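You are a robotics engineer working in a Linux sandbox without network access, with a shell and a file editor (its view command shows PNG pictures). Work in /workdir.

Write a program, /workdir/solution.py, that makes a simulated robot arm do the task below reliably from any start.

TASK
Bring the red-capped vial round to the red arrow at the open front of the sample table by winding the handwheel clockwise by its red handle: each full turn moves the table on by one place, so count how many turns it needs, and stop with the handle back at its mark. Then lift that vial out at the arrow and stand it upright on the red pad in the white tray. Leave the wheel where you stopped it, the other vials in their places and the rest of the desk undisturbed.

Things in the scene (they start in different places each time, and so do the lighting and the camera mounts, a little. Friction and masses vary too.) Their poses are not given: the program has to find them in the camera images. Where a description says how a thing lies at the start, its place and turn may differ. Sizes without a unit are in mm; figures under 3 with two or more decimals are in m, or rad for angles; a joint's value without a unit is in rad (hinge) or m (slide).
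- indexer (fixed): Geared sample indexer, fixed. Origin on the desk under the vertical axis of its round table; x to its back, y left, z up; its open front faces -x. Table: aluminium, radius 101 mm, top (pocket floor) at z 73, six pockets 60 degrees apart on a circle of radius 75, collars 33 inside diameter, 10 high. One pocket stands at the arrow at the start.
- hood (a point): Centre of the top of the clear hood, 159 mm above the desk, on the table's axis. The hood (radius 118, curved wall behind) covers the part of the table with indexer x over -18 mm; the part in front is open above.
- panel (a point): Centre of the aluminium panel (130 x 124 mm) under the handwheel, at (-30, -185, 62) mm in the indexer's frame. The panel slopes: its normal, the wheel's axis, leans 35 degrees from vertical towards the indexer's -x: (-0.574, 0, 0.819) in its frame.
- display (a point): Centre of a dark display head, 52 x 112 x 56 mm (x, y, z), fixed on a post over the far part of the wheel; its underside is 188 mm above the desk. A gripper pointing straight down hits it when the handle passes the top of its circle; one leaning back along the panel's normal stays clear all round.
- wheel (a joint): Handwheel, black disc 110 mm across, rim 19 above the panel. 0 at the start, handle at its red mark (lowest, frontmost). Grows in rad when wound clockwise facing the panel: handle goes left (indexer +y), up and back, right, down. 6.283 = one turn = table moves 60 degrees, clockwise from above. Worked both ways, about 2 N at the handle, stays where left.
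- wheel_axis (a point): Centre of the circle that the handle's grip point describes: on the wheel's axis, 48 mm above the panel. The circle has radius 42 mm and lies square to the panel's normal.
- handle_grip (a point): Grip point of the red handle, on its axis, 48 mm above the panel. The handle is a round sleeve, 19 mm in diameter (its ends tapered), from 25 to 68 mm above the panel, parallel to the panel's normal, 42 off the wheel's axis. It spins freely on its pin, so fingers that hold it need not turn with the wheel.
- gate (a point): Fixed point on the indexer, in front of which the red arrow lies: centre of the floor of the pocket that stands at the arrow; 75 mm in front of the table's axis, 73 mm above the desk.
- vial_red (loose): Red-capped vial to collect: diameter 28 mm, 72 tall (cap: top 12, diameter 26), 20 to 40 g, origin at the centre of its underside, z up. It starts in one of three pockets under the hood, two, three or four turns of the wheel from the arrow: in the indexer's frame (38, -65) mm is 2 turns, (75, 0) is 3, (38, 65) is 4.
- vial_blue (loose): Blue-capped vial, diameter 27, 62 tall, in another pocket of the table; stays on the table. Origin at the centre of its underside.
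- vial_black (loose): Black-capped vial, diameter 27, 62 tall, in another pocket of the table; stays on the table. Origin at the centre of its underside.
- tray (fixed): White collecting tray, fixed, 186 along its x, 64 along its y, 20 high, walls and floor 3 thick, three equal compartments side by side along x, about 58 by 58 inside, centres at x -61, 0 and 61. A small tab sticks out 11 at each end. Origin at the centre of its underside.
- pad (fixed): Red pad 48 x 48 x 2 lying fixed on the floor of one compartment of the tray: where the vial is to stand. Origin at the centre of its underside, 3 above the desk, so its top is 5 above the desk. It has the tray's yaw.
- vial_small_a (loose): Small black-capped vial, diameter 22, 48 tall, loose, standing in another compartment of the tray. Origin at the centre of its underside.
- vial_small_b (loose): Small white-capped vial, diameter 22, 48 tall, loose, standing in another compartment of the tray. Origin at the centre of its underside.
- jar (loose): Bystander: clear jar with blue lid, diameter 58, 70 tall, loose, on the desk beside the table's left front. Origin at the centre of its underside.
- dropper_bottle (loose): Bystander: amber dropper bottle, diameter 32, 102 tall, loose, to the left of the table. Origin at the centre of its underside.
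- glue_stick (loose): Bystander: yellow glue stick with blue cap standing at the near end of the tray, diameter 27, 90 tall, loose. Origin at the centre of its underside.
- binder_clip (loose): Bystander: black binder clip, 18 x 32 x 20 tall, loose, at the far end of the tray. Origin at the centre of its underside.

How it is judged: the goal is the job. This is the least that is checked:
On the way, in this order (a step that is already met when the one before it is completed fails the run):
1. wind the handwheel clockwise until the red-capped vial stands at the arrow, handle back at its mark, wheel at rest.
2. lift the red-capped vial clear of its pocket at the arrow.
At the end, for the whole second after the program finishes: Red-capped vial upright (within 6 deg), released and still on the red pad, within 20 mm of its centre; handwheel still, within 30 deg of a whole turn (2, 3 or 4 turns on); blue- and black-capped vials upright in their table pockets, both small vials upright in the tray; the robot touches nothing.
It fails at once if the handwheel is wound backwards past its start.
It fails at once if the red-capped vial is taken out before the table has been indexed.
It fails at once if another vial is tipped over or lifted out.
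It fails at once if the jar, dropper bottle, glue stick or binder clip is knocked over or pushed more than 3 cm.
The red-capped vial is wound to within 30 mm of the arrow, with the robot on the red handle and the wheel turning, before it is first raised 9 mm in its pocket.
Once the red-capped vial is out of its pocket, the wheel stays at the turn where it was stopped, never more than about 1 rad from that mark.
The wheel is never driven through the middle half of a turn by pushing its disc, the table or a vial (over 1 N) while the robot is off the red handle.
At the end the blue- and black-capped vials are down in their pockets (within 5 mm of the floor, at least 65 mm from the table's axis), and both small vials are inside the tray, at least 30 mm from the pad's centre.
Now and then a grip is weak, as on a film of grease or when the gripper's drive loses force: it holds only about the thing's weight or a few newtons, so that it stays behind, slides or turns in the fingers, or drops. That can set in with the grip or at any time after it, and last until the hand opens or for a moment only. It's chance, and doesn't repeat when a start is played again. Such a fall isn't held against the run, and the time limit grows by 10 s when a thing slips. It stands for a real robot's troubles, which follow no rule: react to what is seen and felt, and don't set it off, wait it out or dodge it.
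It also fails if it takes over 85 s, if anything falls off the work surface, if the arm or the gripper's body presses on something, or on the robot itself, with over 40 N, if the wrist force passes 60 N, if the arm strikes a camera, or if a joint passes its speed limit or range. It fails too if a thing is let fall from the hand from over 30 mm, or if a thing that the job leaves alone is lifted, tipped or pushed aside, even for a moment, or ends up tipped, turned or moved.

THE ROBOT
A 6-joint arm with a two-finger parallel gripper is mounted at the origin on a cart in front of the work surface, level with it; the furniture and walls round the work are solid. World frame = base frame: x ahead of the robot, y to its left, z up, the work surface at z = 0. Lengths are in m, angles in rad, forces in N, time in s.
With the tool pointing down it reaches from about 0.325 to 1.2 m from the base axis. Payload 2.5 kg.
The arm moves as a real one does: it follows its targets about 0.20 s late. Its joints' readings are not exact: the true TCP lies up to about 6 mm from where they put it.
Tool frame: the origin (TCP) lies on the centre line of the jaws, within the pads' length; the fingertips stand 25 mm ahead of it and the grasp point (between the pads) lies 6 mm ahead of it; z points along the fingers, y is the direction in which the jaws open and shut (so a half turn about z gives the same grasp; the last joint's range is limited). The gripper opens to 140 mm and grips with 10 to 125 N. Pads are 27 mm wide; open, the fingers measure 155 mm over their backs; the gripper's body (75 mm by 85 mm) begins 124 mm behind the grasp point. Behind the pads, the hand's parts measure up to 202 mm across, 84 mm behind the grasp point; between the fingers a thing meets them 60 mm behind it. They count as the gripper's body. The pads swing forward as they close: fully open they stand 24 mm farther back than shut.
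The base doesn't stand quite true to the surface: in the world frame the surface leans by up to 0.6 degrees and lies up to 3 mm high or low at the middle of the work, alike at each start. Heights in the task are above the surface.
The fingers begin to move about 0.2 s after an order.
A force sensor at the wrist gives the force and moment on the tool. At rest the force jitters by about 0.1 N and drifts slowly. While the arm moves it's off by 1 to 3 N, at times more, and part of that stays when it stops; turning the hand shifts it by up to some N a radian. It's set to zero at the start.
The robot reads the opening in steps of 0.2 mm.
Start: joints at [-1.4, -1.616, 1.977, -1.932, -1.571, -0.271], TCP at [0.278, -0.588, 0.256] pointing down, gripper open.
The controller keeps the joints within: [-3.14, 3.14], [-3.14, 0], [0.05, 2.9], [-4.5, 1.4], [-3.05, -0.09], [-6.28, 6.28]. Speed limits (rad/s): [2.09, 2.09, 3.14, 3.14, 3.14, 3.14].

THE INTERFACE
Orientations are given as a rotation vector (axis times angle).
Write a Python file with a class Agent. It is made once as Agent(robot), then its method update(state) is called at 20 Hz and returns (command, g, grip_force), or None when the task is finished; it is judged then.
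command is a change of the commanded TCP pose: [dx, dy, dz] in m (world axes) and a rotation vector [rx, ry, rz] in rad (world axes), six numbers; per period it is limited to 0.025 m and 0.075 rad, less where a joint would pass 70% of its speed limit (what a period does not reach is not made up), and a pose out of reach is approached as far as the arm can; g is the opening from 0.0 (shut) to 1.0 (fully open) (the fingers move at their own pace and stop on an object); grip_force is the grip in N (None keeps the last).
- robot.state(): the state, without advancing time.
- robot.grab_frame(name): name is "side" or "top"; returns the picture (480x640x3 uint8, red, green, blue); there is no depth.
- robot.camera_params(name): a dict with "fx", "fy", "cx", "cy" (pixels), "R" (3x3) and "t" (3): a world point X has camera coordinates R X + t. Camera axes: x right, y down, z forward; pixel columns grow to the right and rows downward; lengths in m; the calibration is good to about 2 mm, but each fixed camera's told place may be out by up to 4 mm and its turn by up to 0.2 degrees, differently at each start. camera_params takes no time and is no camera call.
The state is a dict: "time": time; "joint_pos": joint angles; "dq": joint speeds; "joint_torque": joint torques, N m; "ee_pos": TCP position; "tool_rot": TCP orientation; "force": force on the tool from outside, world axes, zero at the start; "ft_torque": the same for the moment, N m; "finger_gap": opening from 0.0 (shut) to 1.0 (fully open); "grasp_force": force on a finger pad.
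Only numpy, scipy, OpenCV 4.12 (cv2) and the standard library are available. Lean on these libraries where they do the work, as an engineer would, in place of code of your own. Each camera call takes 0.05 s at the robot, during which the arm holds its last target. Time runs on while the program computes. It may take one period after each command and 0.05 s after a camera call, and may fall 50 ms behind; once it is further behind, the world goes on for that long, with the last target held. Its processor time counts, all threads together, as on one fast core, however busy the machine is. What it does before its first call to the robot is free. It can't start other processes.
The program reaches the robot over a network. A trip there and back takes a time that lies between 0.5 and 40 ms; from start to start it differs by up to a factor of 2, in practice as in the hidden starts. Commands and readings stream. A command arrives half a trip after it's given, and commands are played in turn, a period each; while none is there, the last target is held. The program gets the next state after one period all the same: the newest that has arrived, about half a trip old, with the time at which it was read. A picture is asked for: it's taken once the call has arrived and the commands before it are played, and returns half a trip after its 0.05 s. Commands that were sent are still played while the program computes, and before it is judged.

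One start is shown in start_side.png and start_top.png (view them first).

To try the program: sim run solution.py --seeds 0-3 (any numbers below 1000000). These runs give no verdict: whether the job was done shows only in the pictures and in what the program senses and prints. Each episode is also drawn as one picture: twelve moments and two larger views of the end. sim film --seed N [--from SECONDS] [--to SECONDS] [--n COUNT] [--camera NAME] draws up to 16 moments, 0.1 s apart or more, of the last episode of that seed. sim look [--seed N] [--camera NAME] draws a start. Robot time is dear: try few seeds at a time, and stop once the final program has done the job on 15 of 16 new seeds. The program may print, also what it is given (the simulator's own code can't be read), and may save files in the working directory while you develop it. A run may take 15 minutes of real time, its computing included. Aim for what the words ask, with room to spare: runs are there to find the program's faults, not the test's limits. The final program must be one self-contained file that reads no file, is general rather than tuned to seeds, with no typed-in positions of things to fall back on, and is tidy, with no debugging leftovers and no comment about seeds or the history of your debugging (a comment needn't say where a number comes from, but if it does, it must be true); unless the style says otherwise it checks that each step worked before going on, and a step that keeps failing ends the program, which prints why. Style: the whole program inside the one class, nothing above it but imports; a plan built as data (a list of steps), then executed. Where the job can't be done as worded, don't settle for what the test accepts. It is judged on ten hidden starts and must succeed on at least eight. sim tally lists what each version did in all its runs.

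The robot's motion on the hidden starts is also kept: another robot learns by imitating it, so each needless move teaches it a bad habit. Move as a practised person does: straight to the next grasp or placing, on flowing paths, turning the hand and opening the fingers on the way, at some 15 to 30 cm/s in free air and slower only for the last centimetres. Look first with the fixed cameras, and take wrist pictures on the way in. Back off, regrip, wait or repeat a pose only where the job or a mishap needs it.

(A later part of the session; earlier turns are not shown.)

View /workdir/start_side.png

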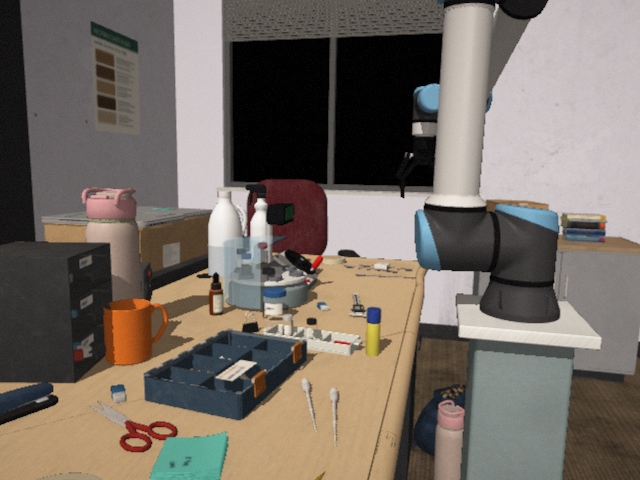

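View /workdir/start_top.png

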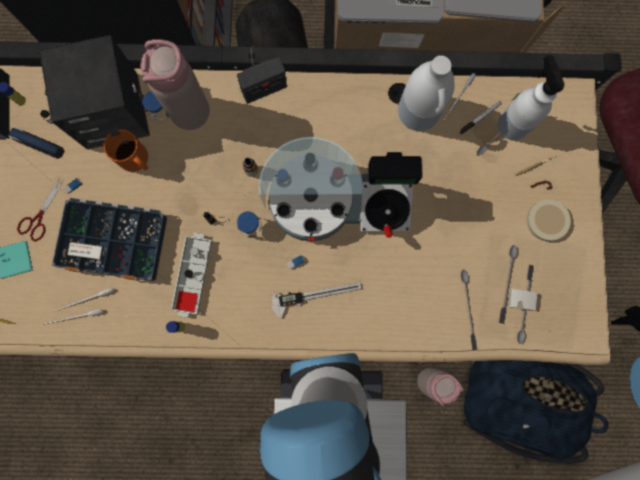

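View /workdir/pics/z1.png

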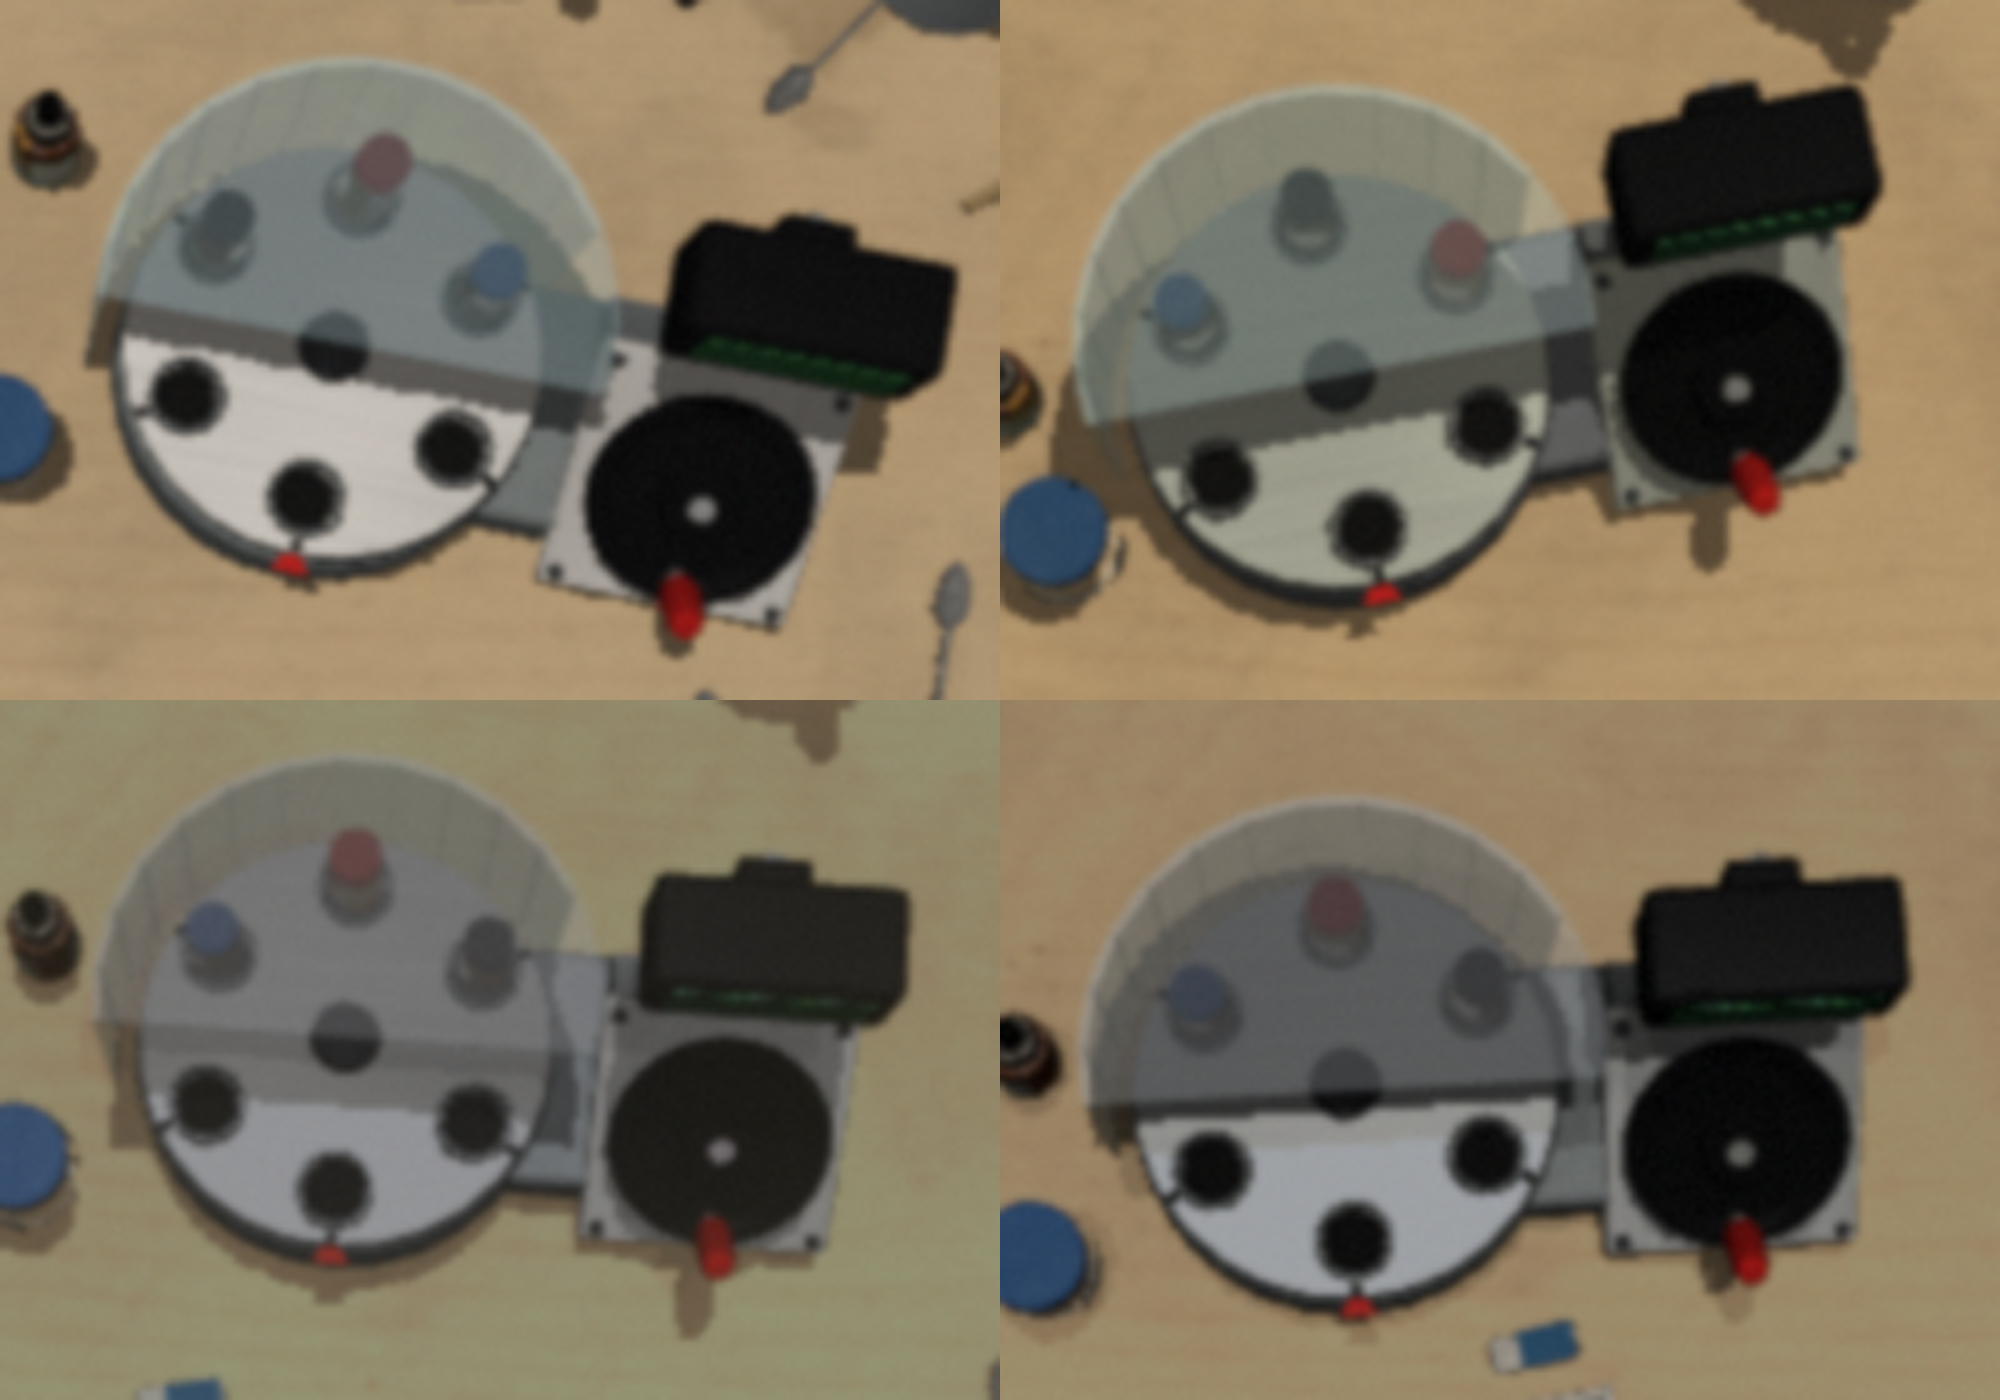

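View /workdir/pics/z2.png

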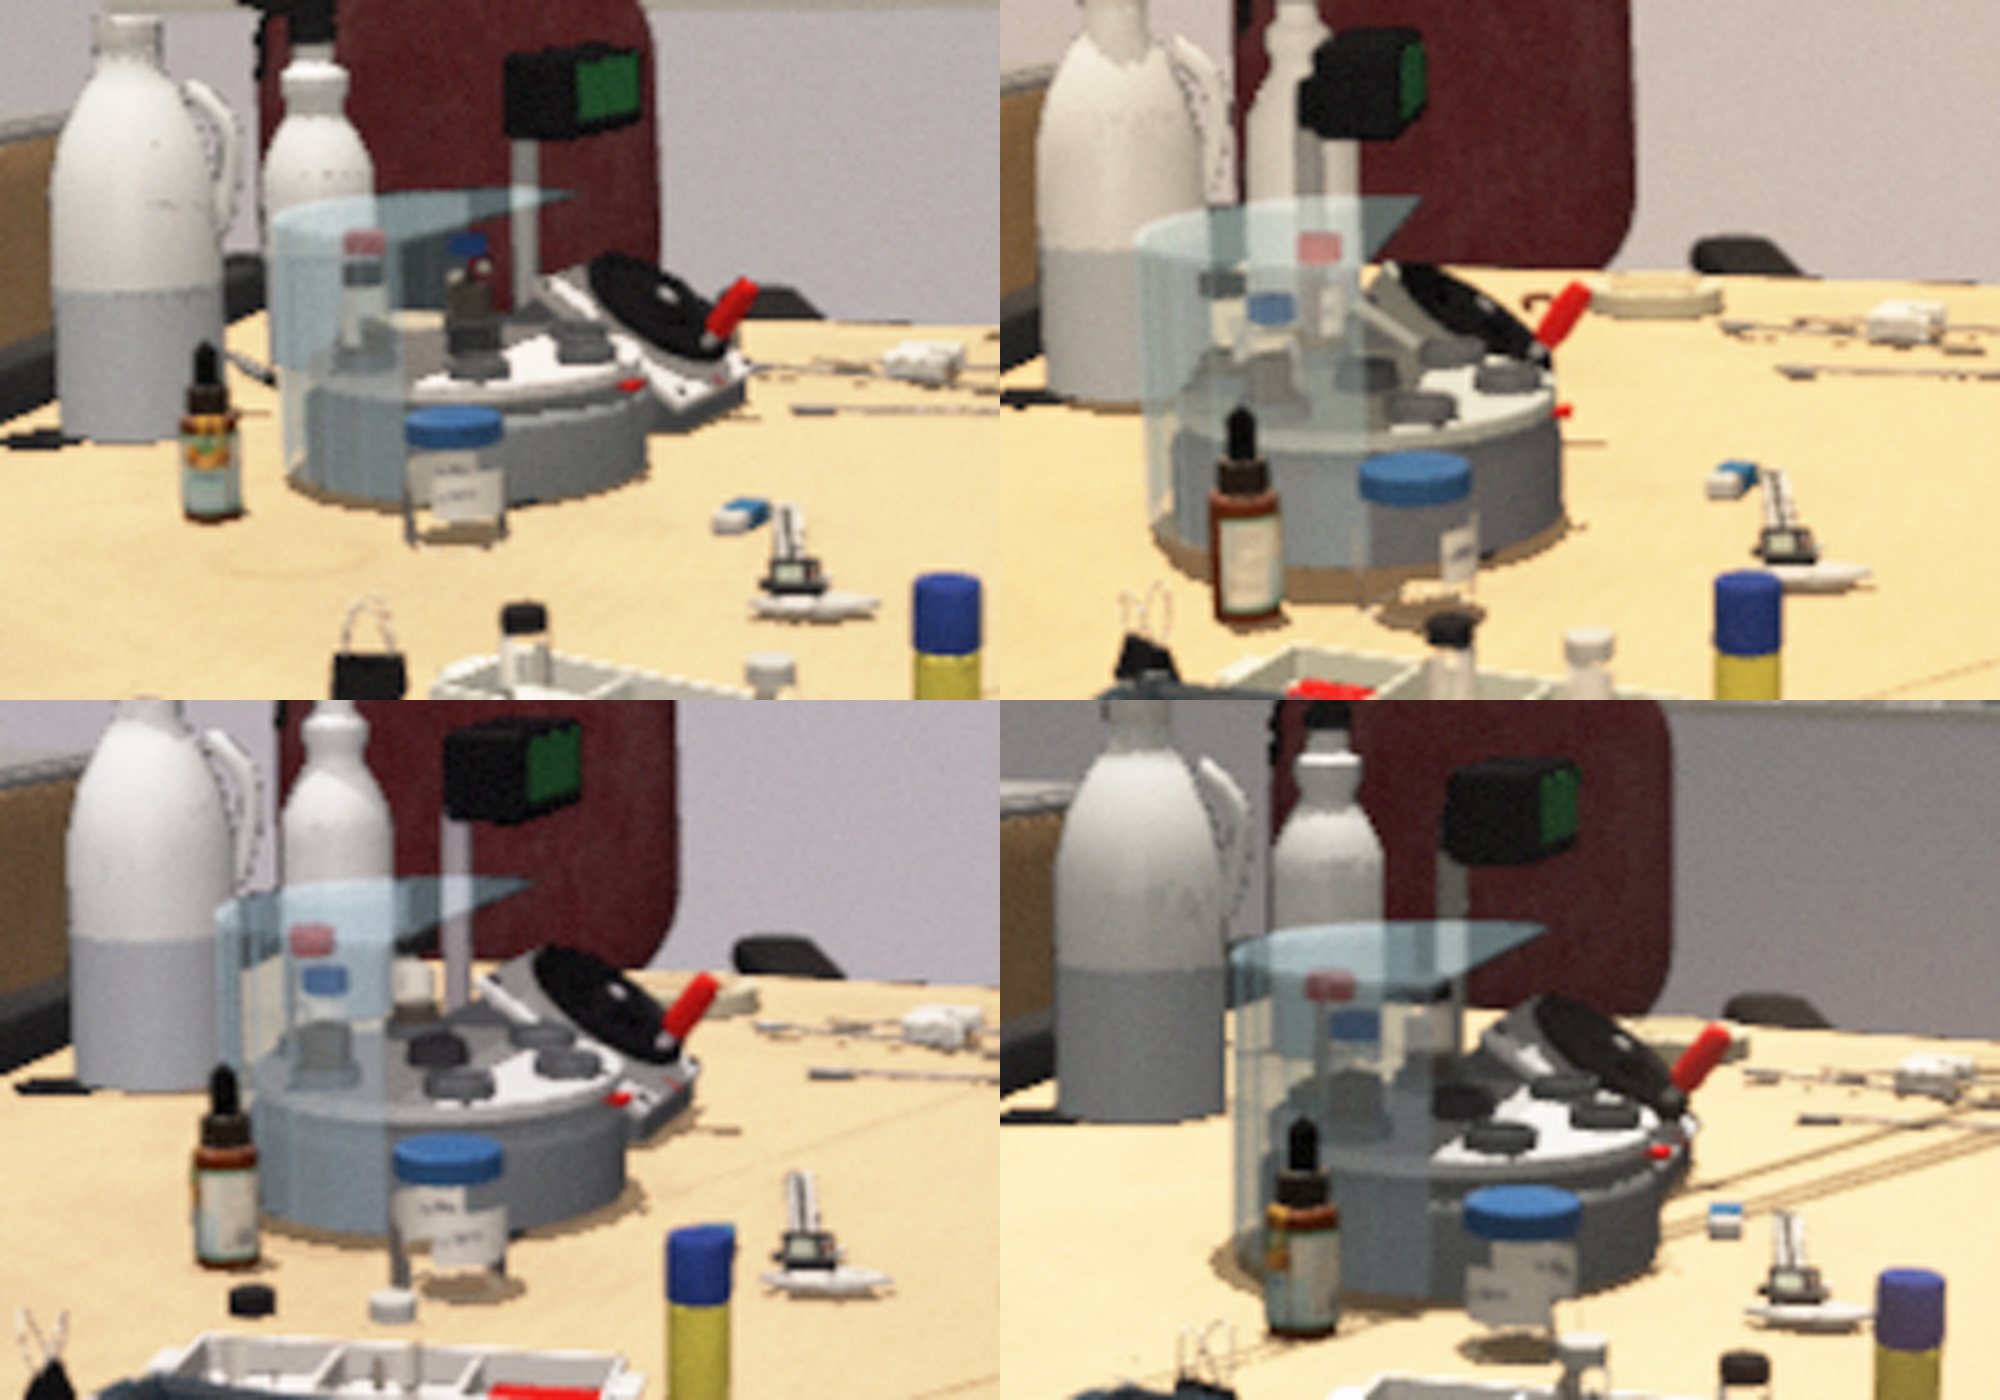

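```bash
cd /workdir; cat > kin.py <<'E'
import numpy as np
from scipy.spatial.transform import Rotation as Ro
from scipy.optimize import least_squares
d=[0.1807,0,0,0.17415,0.11985,0.11655];a=[0,-0.6127,-0.57155,0,0,0];al=[np.pi/2,0,0,np.pi/2,-np.pi/2,0]
def fk(q,L=0.0,all=False):
    T=np.diag([-1,-1,1,1.]);out=[]
    for i in range(6):
        c,s,ca,sa=np.cos(q[i]),np.sin(q[i]),np.cos(al[i]),np.sin(al[i])
        T=T@np.array([[c,-s*ca,s*sa,a[i]*c],[s,c*ca,-c*sa,a[i]*s],[0,sa,ca,d[i]],[0,0,0,1]]);out.append(T[:3,3].copy())
    T=T.copy();T[:3,3]+=T[:3,2]*L
    return (T,out) if all else T
q0=np.array([-1.40000169, -1.6163007 ,  1.97740303, -1.93189948, -1.57079954,-0.27100413])
if __name__=='__main__':
    print(fk(q0).round(4)); print(Ro.from_rotvec([2.65419375e+00, -1.68072679e+00,0]).as_matrix().round(4))
E
python3 kin.py
cat > v3.py <<'E'
import pickle,cv2,numpy as np
D=[pickle.load(open('data/p%d.pkl'%k,'rb')) for k in range(12)]
ims=[]
for d in D:
    im=d['top'].astype(np.float32)
    red=(im[...,0]-np.maximum(im[...,1],im[...,2]))/(im[...,0]+10)
    ims.append(np.clip(red*300,0,255).astype(np.uint8)[80:380,0:640])
    n,l,s,c=cv2.connectedComponentsWithStats((red>0.5).astype(np.uint8))
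    print([(tuple(c[i].round().astype(int).tolist()),int(s[i,4]),im[l==i].mean(0).round().astype(int).tolist()) for i in range(1,n) if s[i,4]>3 and 60<c[i,0]<600])
cv2.imwrite('pics/z1.png',np.vstack([np.hstack(ims[i*3:i*3+3]) for i in range(4)]))
E
python3 v3.py
```

View /workdir/pics/z1.png

```text
[[-0.904  -0.4276 -0.      0.2781]
 [-0.4276  0.904  -0.     -0.588 ]
 [ 0.      0.     -1.      0.4743]
 [ 0.      0.      0.      1.    ]]
[[ 0.4276 -0.904  -0.    ]
 [-0.904  -0.4276 -0.    ]
 [ 0.      0.     -1.    ]]
[((269, 79), 17, [68, 22, 21]), ((388, 238), 20, [149, 40, 37]), ((466, 245), 90, [109, 22, 19]), ((205, 286), 335, [177, 43, 39])]
[((173, 6), 7, [50, 18, 16]), ((255, 68), 21, [66, 20, 18]), ((386, 206), 87, [112, 24, 20]), ((188, 223), 300, [173, 37, 31]), ((311, 228), 24, [137, 34, 30])]
[((212, 0), 4, [42, 14, 14]), ((259, 77), 19, [67, 21, 19]), ((211, 197), 262, [176, 43, 39]), ((361, 234), 20, [151, 39, 35]), ((438, 237), 77, [105, 21, 18]), ((120, 249), 4, [74, 26, 26])]
[((173, 4), 18, [33, 9, 9]), ((206, 5), 17, [37, 11, 11]), ((254, 87), 16, [53, 16, 15]), ((208, 238), 309, [160, 39, 36]), ((318, 262), 16, [140, 44, 39]), ((397, 266), 82, [110, 22, 18])]
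[((264, 75), 17, [66, 21, 19]), ((397, 237), 84, [101, 21, 19]), ((320, 236), 21, [163, 52, 49]), ((215, 260), 312, [172, 42, 39])]
[((403, 234), 60, [105, 35, 29]), ((326, 236), 10, [126, 50, 44]), ((199, 255), 282, [143, 46, 40])]
[((182, 4), 18, [36, 10, 10]), ((214, 4), 15, [34, 10, 10]), ((261, 83), 13, [54, 17, 17]), ((421, 232), 70, [107, 20, 17]), ((344, 234), 18, [131, 39, 35]), ((221, 289), 303, [161, 40, 36])]
[((176, 4), 10, [37, 10, 9]), ((207, 5), 18, [40, 12, 11]), ((256, 83), 16, [57, 17, 16]), ((460, 234), 82, [111, 22, 18]), ((384, 252), 17, [145, 48, 40]), ((228, 267), 311, [165, 46, 40])]
[((249, 69), 17, [48, 14, 13]), ((379, 239), 86, [95, 18, 15]), ((181, 248), 334, [151, 37, 34]), ((301, 251), 19, [124, 38, 33])]
[((196, 1), 4, [36, 12, 11]), ((229, 2), 10, [41, 13, 13]), ((272, 78), 18, [56, 18, 16]), ((442, 212), 78, [94, 18, 15]), ((223, 217), 282, [169, 42, 39]), ((367, 227), 19, [129, 39, 36])]
[((170, 1), 7, [64, 22, 21]), ((203, 1), 7, [64, 24, 23]), ((170, 19), 5, [61, 22, 21]), ((250, 79), 15, [82, 28, 25]), ((416, 237), 72, [112, 29, 25]), ((339, 236), 19, [161, 57, 51]), ((200, 254), 303, [172, 52, 44])]
[((189, 4), 11, [41, 13, 12]), ((221, 6), 19, [42, 14, 14]), ((266, 85), 19, [65, 20, 18]), ((315, 253), 20, [124, 32, 29]), ((392, 261), 89, [105, 21, 18]), ((205, 284), 329, [145, 30, 27])]
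```

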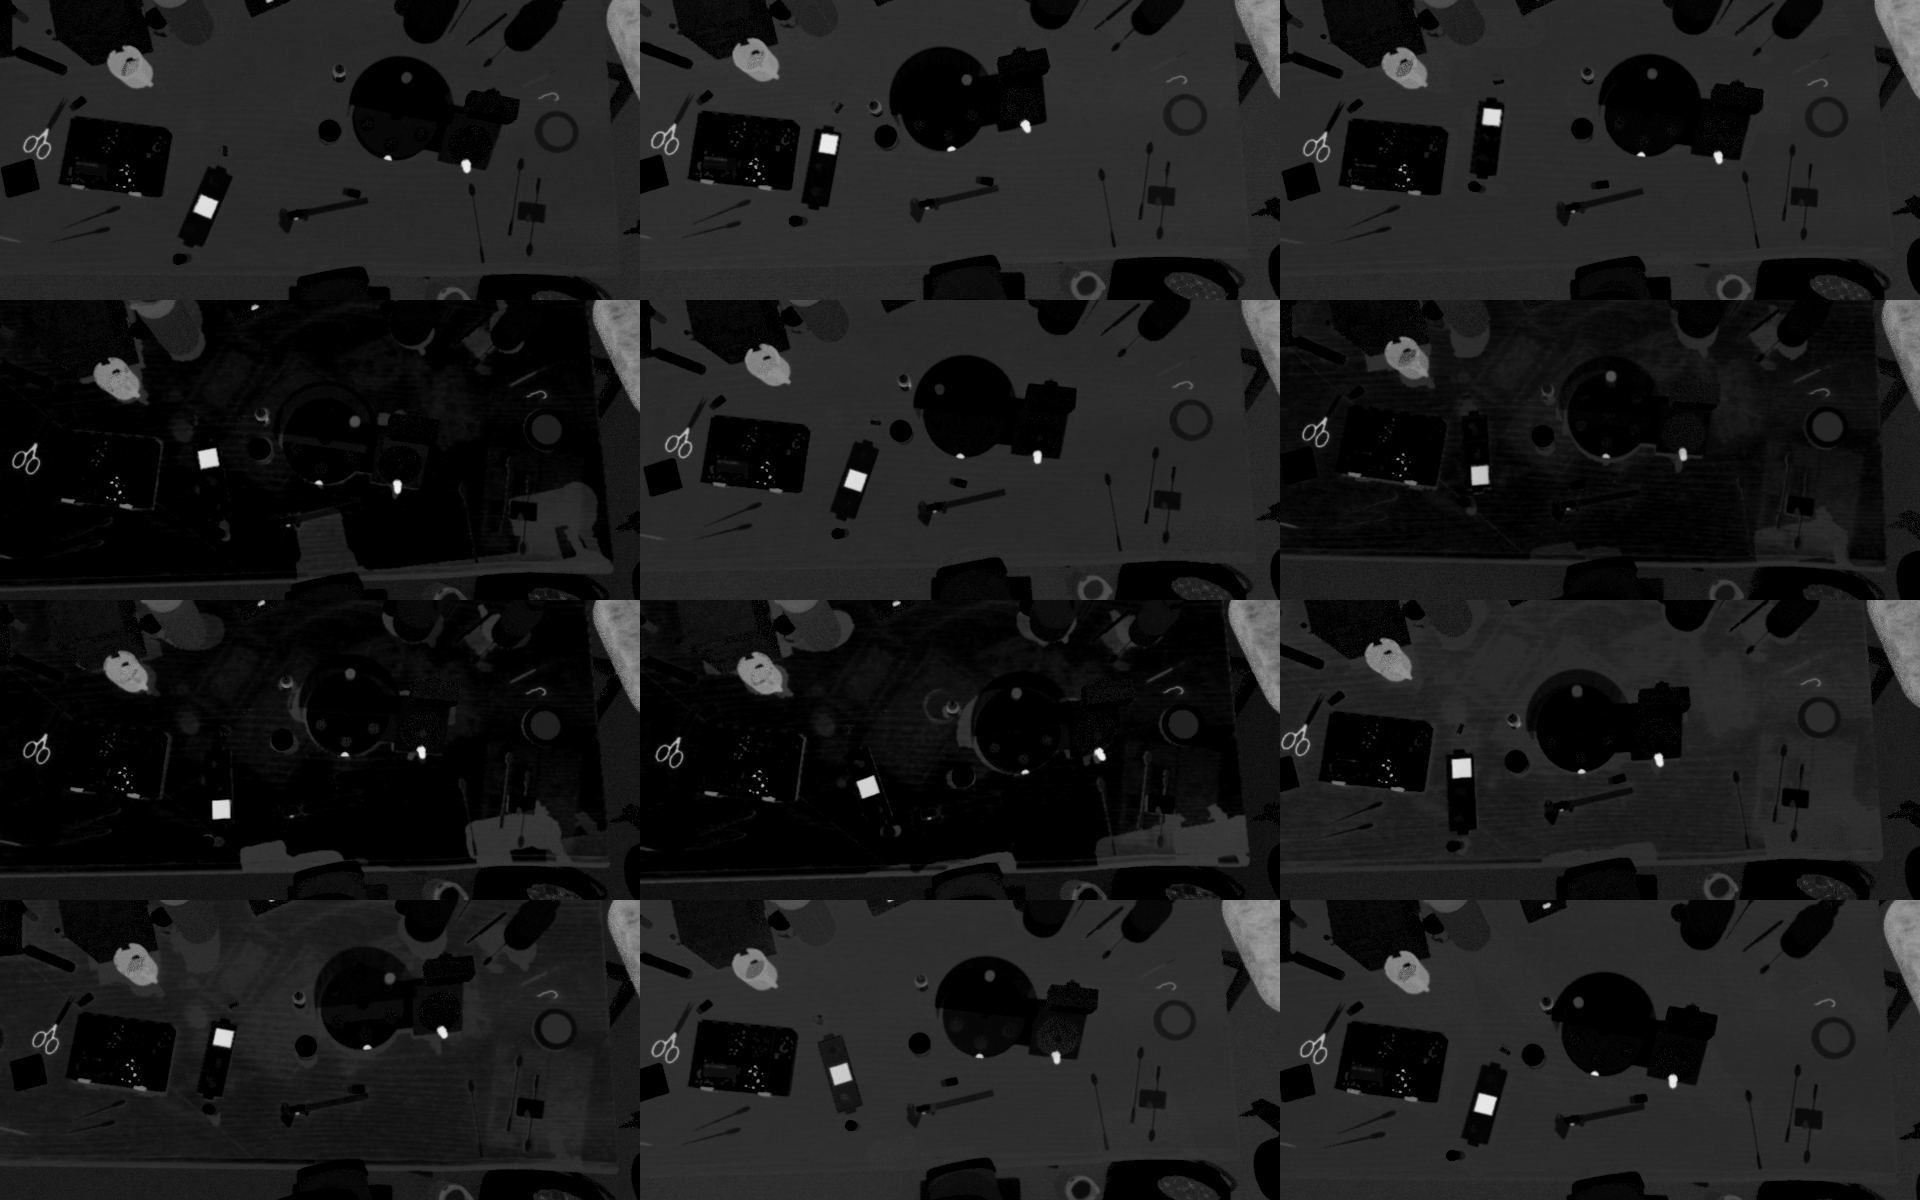

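```bash
cd /workdir; cat > fit.py <<'E'
import pickle,cv2,numpy as np,time
from scipy.optimize import minimize,least_squares
from scipy.ndimage import map_coordinates
from scipy.spatial.transform import Rotation as Ro
from kin import *
D=[pickle.load(open('data/p%d.pkl'%k,'rb')) for k in range(12)]
N=np.array([-0.574,0,0.819]);U=np.array([0.819,0,0.574]);Y=np.array([0,1.,0]);X=np.array([1.,0,0]);Z=np.array([0,0,1.]);P=np.array([-.03,-.185,.062])
def proj(c,p):
    q=p@c['R'].T+c['t'];return q[...,:2]/q[...,2:]*[c['fx'],c['fy']]+[c['cx'],c['cy']]
def back(c,uv,z):
    o=-c['R'].T@c['t'];r=c['R'].T@[(uv[0]-c['cx'])/c['fx'],(uv[1]-c['cy'])/c['fy'],1];return o+r*(z-o[2])/r[2]
def W(x,p): return p@Ro.from_rotvec([0,0,x[2]]).as_matrix().T+[x[0],x[1],0]
def redness(im):
    im=im.astype(np.float32);return (im[...,0]-np.maximum(im[...,1],im[...,2]))/(im[...,0]+10)
def blobs(im,th=0.42):
    n,l,s,c=cv2.connectedComponentsWithStats((redness(im)>th).astype(np.uint8));return [(c[i],s[i,4]) for i in range(1,n)]
a=np.linspace(0,2*np.pi,32,endpoint=False)[:,None]
def ring(c,r,u=X): return c+r*(np.cos(a)*u+np.sin(a)*Y)
def rings(dr):
    return np.vstack([ring(P+N*.017,.055+dr,U)]*2+[ring(np.array([.075*np.cos(t),.075*np.sin(t),.079]),.019+dr) for t in np.radians([120,180,240])])
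H=P+N*.0465-U*.042
ims=[]
if __name__=='__main__':
  for d in D:
    c=d['top_p'];B=blobs(d['top']);t0=time.time()
    g=np.log(cv2.GaussianBlur(cv2.cvtColor(d['top'],cv2.COLOR_RGB2GRAY).astype(np.float32),(0,0),.7)+20)
    I,O=rings(-.003),rings(.003)
    def samp(x,p):
        uv=proj(c,W(x,p));return map_coordinates(g,[uv[:,1],uv[:,0]],order=1)
    def cost(x): return -np.tanh(1.5*(samp(x,O)-samp(x,I))).mean()
    best=[]
    A=np.array([-.108,0,.066])
    for h,ah in B:
        if not 40<ah<200: continue
        hw=back(c,h,H[2])
        for k,ak in B:
            if not 5<ak<60: continue
            kw=back(c,k,A[2]);v=(kw-hw)[:2];m=(A-H)[:2]
            if abs(np.linalg.norm(v)-np.linalg.norm(m))>.015: continue
            yaw=np.arctan2(v[1],v[0])-np.arctan2(m[1],m[0]);x=np.array([0,0,yaw]);x[:2]=(hw-W(x,H))[:2]
            r=minimize(cost,x,method='Nelder-Mead',options=dict(initial_simplex=x+np.vstack([np.zeros(3),np.diag([.003,.003,.02])]),xatol=1e-4,fatol=1e-4))
            best.append((r.fun,r.x,x,hw,kw))
    best.sort(key=lambda b:b[0]);f,x,x0,hw,kw=best[0]
    Rz=Ro.from_rotvec([0,0,x[2]]).as_matrix()
    s=d['side_p'];hp=proj(s,W(x,H));sb=min(blobs(d['side'],.55),key=lambda b:np.linalg.norm(b[0]-hp)+(b[1]<20)*100)
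    dist=np.linalg.norm(W(x,H)+s['R'].T@s['t'])
    red=redness(d['top']);caps=[]
    for t in np.radians([-60,0,60]):
        uv=proj(c,W(x,ring(np.array([.075*np.cos(t),.075*np.sin(t),.143]),.006)));caps.append(map_coordinates(red,[uv[:,1],uv[:,0]],order=1).mean())
    print(len(best),round(f,2),x.round(3),'handle',((hw-W(x,H))@Rz*1e3).round(1),'arrow',((kw-W(x,A))@Rz*1e3).round(1),'side mm',((sb[0]-hp)*dist/s['fx']*1e3).round(1),sb[1],np.round(caps,2),round(time.time()-t0,3))
    # joints at lowest handle point
    Rt=Rz@np.c_[U*-1,Y,-N]
    Rt=Rz@np.c_[np.cross(-Y,-N),-Y,-N]
    for off in (0,.07):
      tg=W(x,H+N*off)
      def res(q):
        T=fk(q,.218);R=T[:3,:3]@Ro.from_rotvec([0,0,np.pi/2]).as_matrix().T
        R=np.c_[-T[:3,1],T[:3,0],T[:3,2]]
        return np.r_[T[:3,3]-tg,Ro.from_matrix(R@Rt.T).as_rotvec()]
      q=least_squares(res,q0+[.8,0,.3,0,0,0]).x;print('    q',q.round(2),fk(q,all=True)[1][3].round(2))
    uv=proj(c,W(x,P*[1,.4,1])).astype(int);im=cv2.resize(d['top'][uv[1]-60:uv[1]+60,uv[0]-90:uv[0]+90,::-1],None,fx=3.5,fy=3.5,interpolation=cv2.INTER_CUBIC)
    for p in proj(c,W(x,np.vstack([rings(0),H,P+N*.025,ring(Z*.073,.101)]))): cv2.circle(im,tuple(((p-uv+[90,60]+.5)*3.5-.5).round().astype(int).tolist()),1,(0,255,0),-1)
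    ims.append(im)
  cv2.imwrite('pics/z1.png',np.vstack([np.hstack(ims[i*3:i*3+3]) for i in range(4)]))
E
python3 fit.py
```

View /workdir/pics/z1.png

```text
1 -0.77 [ 0.629 -0.112 -0.193] handle [ 0.7  0.3 -0. ] arrow [1.9 0.1 0. ] side mm [1.  9.4] 69 [-0.39  0.17 -0.13] 0.022
    q [-1.1  -1.65  2.68 -3.   -1.1  -0.81] [ 0.27 -0.14  0.3 ]
    q [-1.2  -1.93  2.68 -2.68 -1.06 -0.91] [ 0.24 -0.13  0.37]
1 -0.71 [0.618 0.092 0.186] handle [ 1.2 -0.6 -0. ] arrow [ 2.6 -0.4  0. ] side mm [-0.3 -0.6] 72 [ 0.2  -0.09 -0.32] 0.019
    q [-0.81 -1.66  2.67 -2.94 -1.07 -0.91] [ 0.3  -0.06  0.31]
    q [-0.92 -1.93  2.67 -2.61 -1.03 -1.02] [ 0.26 -0.06  0.37]
1 -0.73 [ 0.617 -0.06  -0.161] handle [ 1.1  1.6 -0. ] arrow [2.3 1.1 0. ] side mm [-3.3  8.1] 75 [-0.12  0.19 -0.37] 0.018
    q [-1.06 -1.72  2.73 -2.99 -1.1  -0.8 ] [ 0.26 -0.1   0.3 ]
    q [-1.17 -2.03  2.72 -2.61 -1.06 -0.92] [ 0.23 -0.09  0.37]
1 -0.75 [ 0.575  0.035 -0.168] handle [ 1.1  0.7 -0. ] arrow [2.3 0.1 0. ] side mm [-8.2  5.5] 66 [ 0.25 -0.05 -0.36] 0.016
    q [-1.02 -1.99  2.87 -2.88 -1.12 -0.75] [ 0.21 -0.01  0.3 ]
    q [-1.18 -2.46  2.82 -2.28 -1.06 -0.92] [0.18 0.01 0.37]
1 -0.75 [ 0.615  0.048 -0.116] handle [0.9 0.3 0. ] arrow [2.6 0.1 0. ] side mm [-0.8 -2.3] 72 [-0.35 -0.13  0.12] 0.017
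    q [-0.88 -1.79  2.8  -3.05 -1.16 -0.66] [ 0.24 -0.02  0.3 ]
    q [-0.99 -2.17  2.78 -2.6  -1.11 -0.78] [ 0.21 -0.01  0.36]
1 -0.63 [ 0.614  0.031 -0.045] handle [ 0.  -0.4 -0. ] arrow [2.1 0.2 0. ] side mm [1.6 2. ] 73 [ 0.01  0.26 -0.26] 0.02
    q [-0.93 -1.75  2.76 -2.99 -1.11 -0.79] [ 0.26 -0.05  0.3 ]
    q [-1.04 -2.09  2.74 -2.59 -1.07 -0.91] [ 0.23 -0.04  0.36]
1 -0.75 [ 0.629 -0.014 -0.086] handle [ 1.6 -0.4  0. ] arrow [ 2.6 -0.   0. ] side mm [-1.9  1.2] 69 [-0.34  0.23 -0.08] 0.02
    q [-0.97 -1.7   2.72 -3.01 -1.11 -0.78] [ 0.27 -0.08  0.3 ]
    q [-1.07 -2.    2.71 -2.65 -1.07 -0.89] [ 0.24 -0.07  0.36]
1 -0.74 [ 0.585 -0.095  0.117] handle [1.4 0.1 0. ] arrow [ 2.7 -0.6  0. ] side mm [ 0.8 -4.3] 54 [-0.11  0.2  -0.36] 0.015
    q [-1.16 -1.62  2.58 -2.72 -0.99 -1.22] [ 0.28 -0.2   0.33]
    q [-1.26 -1.83  2.56 -2.44 -0.97 -1.33] [ 0.25 -0.2   0.39]
1 -0.77 [0.575 0.084 0.048] handle [ 0.4 -0.  -0. ] arrow [2.1 0.4 0. ] side mm [-0.2  0.6] 74 [-0.03  0.19 -0.23] 0.016
    q [-0.93 -1.87  2.8  -2.88 -1.07 -0.89] [ 0.23 -0.02  0.31]
    q [-1.07 -2.25  2.77 -2.39 -1.03 -1.04] [ 0.21 -0.01  0.37]
1 -0.72 [ 0.648 -0.027  0.116] handle [ 0.8 -0.1 -0. ] arrow [2.3 0.3 0. ] side mm [-1.1  8.6] 67 [ 0.25 -0.29 -0.02] 0.018
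    q [-0.95 -1.56  2.57 -2.9  -1.04 -0.98] [ 0.32 -0.15  0.31]
    q [-1.04 -1.78  2.57 -2.64 -1.02 -1.08] [ 0.29 -0.15  0.37]
1 -0.74 [ 0.617 -0.025 -0.138] handle [ 1.1 -0.5 -0. ] arrow [ 2.1 -0.6  0. ] side mm [-0.4  3.3] 52 [-0.07  0.21 -0.33] 0.023
    q [-1.01 -1.74  2.75 -3.   -1.12 -0.77] [ 0.25 -0.08  0.3 ]
    q [-1.12 -2.08  2.74 -2.6  -1.07 -0.89] [ 0.22 -0.06  0.36]
1 -0.72 [ 0.595  0.054 -0.184] handle [1.2 0.9 0. ] arrow [1.2 0.4 0. ] side mm [-14.7  -0.7] 67 [-0.43 -0.12  0.21] 0.026
    q [-0.9  -1.91  2.86 -3.01 -1.18 -0.62] [0.22 0.01 0.29]
    q [-1.03 -2.37  2.82 -2.46 -1.12 -0.75] [0.19 0.02 0.36]
```

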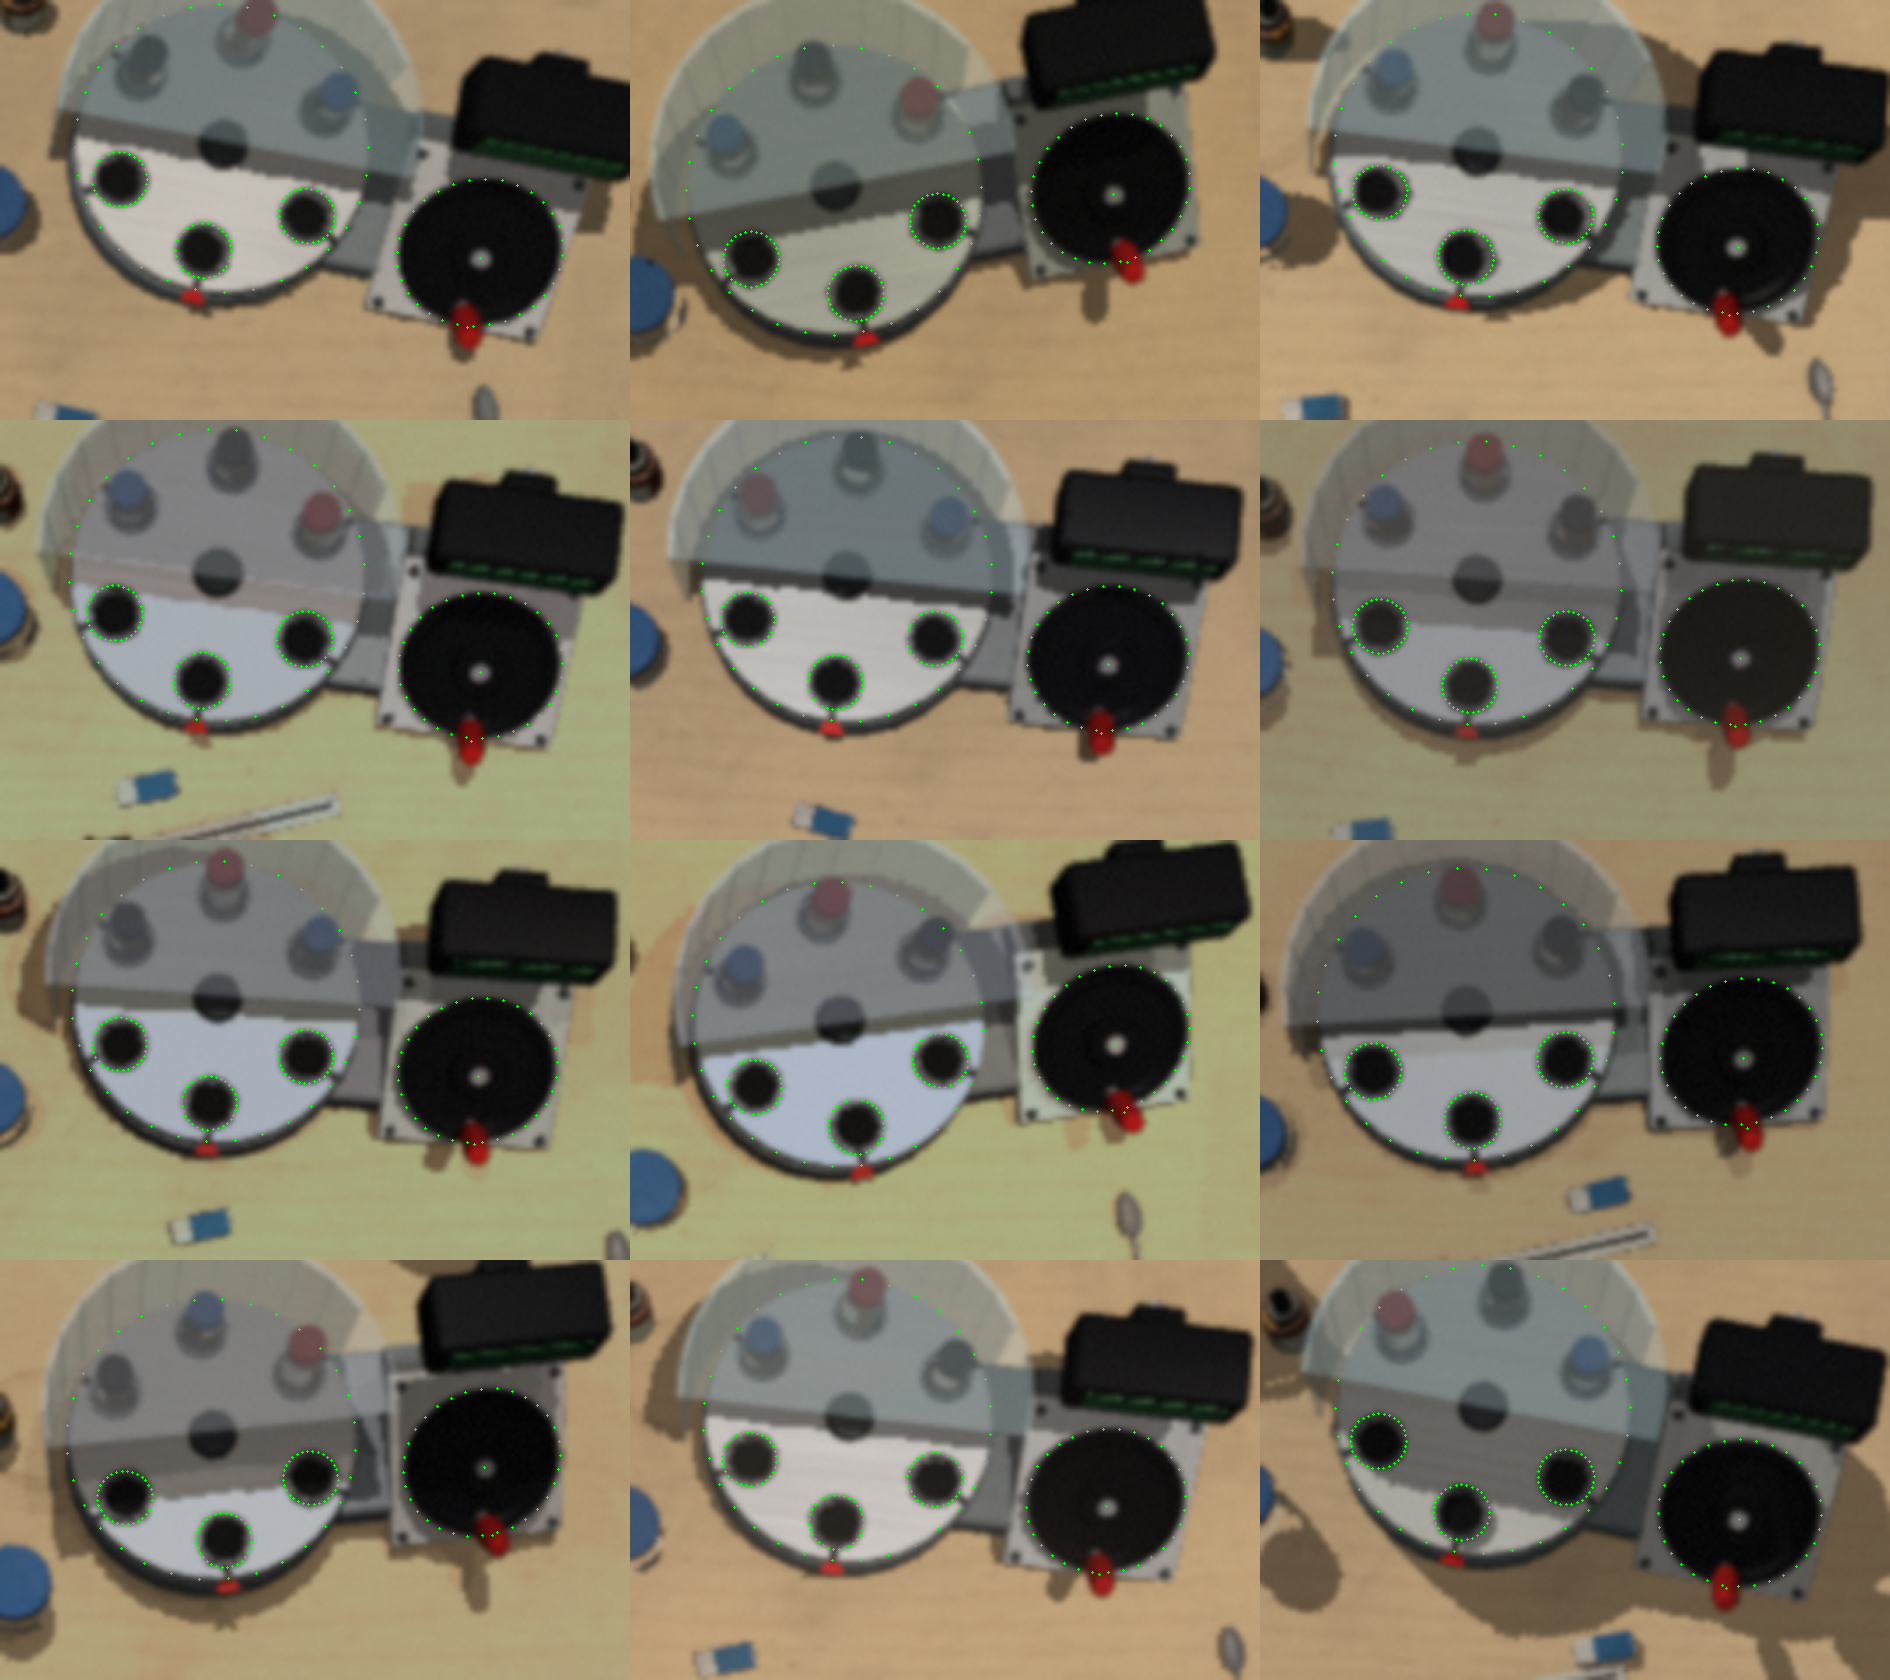

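```bash
cd /workdir; cat > lean.py <<'E'
from fit import *
# display footprint from the dark top face
for k,x in ((5,[.614,.031,-.045]),(8,[.575,.084,.048]),(6,[.629,-.014,-.086])):
    d=D[k];c=d['top_p'];g=cv2.cvtColor(d['top'],cv2.COLOR_RGB2GRAY).astype(float)
    xs=np.arange(-.04,.1,.004);uv=proj(c,W(x,np.c_[xs,0*xs-.215,0*xs+.244]));v=map_coordinates(g,[uv[:,1],uv[:,0]],order=1)
    print([(int(round(a*1e3)),int(b)) for a,b in zip(xs,v)])
def ik(p,Rt):
    def res(q):
        T=fk(q,.218);R=np.c_[-T[:3,1],T[:3,0],T[:3,2]]
        return np.r_[T[:3,3]-p,Ro.from_matrix(R@Rt.T).as_rotvec()]
    return least_squares(res,q0+[.5,0,.5,-.8,.4,-.5]).x
for lean in (35,30,26,22):
    l=np.radians(lean);n=np.array([-np.sin(l),0,np.cos(l)]);u=np.array([np.cos(l),0,np.sin(l)])
    top=P+N*.054+U*.042
    print(lean,'display corners (behind,aside)',[(np.round((np.array([.005,-.185,z])-top)@np.c_[n,u]*1e3)) for z in (.188,.244)])
    for x in ([.575,.035,-.168],[.565,.1,-.21],[.565,.1,0],[.65,-.12,.2]):
        Rz=Ro.from_rotvec([0,0,x[2]]).as_matrix();Rt=Rz@np.c_[np.cross(-Y,-n),-Y,-n]
        print('   ',x,max(ik(W(x,P+N*.054+.042*(np.sin(t)*Y-np.cos(t)*U))+o*Rz@n,Rt)[2] for t in np.arange(0,1.6,.3) for o in (0,.03)).round(3))
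E
python3 lean.py
```

```text
[(-40, 121), (-36, 110), (-32, 110), (-28, 112), (-24, 93), (-20, 50), (-16, 35), (-12, 31), (-8, 33), (-4, 30), (0, 32), (4, 35), (8, 35), (12, 35), (16, 34), (20, 34), (24, 35), (28, 34), (32, 34), (36, 34), (40, 32), (44, 68), (48, 131), (52, 135), (56, 135), (60, 135), (64, 135), (68, 134), (72, 135), (76, 137), (80, 136), (84, 135), (88, 134), (92, 133), (96, 134)]
[(-40, 113), (-36, 112), (-32, 109), (-28, 103), (-24, 98), (-20, 92), (-16, 40), (-12, 17), (-8, 23), (-4, 11), (0, 22), (4, 23), (8, 23), (12, 21), (16, 22), (20, 20), (24, 20), (28, 21), (32, 20), (36, 18), (40, 17), (44, 70), (48, 131), (52, 138), (56, 139), (60, 138), (64, 137), (68, 138), (72, 139), (76, 137), (80, 138), (84, 137), (88, 137), (92, 136), (96, 138)]
[(-40, 140), (-36, 137), (-32, 139), (-28, 139), (-24, 125), (-20, 121), (-16, 56), (-12, 17), (-8, 25), (-4, 15), (0, 22), (4, 28), (8, 27), (12, 25), (16, 26), (20, 23), (24, 22), (28, 21), (32, 20), (36, 19), (40, 18), (44, 62), (48, 143), (52, 155), (56, 158), (60, 159), (64, 158), (68, 157), (72, 155), (76, 156), (80, 154), (84, 156), (88, 160), (92, 160), (96, 161)]
35 display corners (behind,aside) [array([29., 59.]), array([75., 91.])]
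    [0.575, 0.035, -0.168] 2.869
    [0.565, 0.1, -0.21] 2.921
    [0.565, 0.1, 0] 2.851
    [0.65, -0.12, 0.2] 2.441
30 display corners (behind,aside) [array([34., 56.]), array([83., 84.])]
    [0.575, 0.035, -0.168] 2.809
    [0.565, 0.1, -0.21] 2.86
    [0.565, 0.1, 0] 2.793
    [0.65, -0.12, 0.2] 2.401
26 display corners (behind,aside) [array([38., 54.]), array([88., 78.])]
    [0.575, 0.035, -0.168] 2.762
    [0.565, 0.1, -0.21] 2.812
    [0.565, 0.1, 0] 2.746
    [0.65, -0.12, 0.2] 2.367
22 display corners (behind,aside) [array([42., 51.]), array([94., 72.])]
    [0.575, 0.035, -0.168] 2.715
    [0.565, 0.1, -0.21] 2.765
    [0.565, 0.1, 0] 2.7
    [0.65, -0.12, 0.2] 2.333
```

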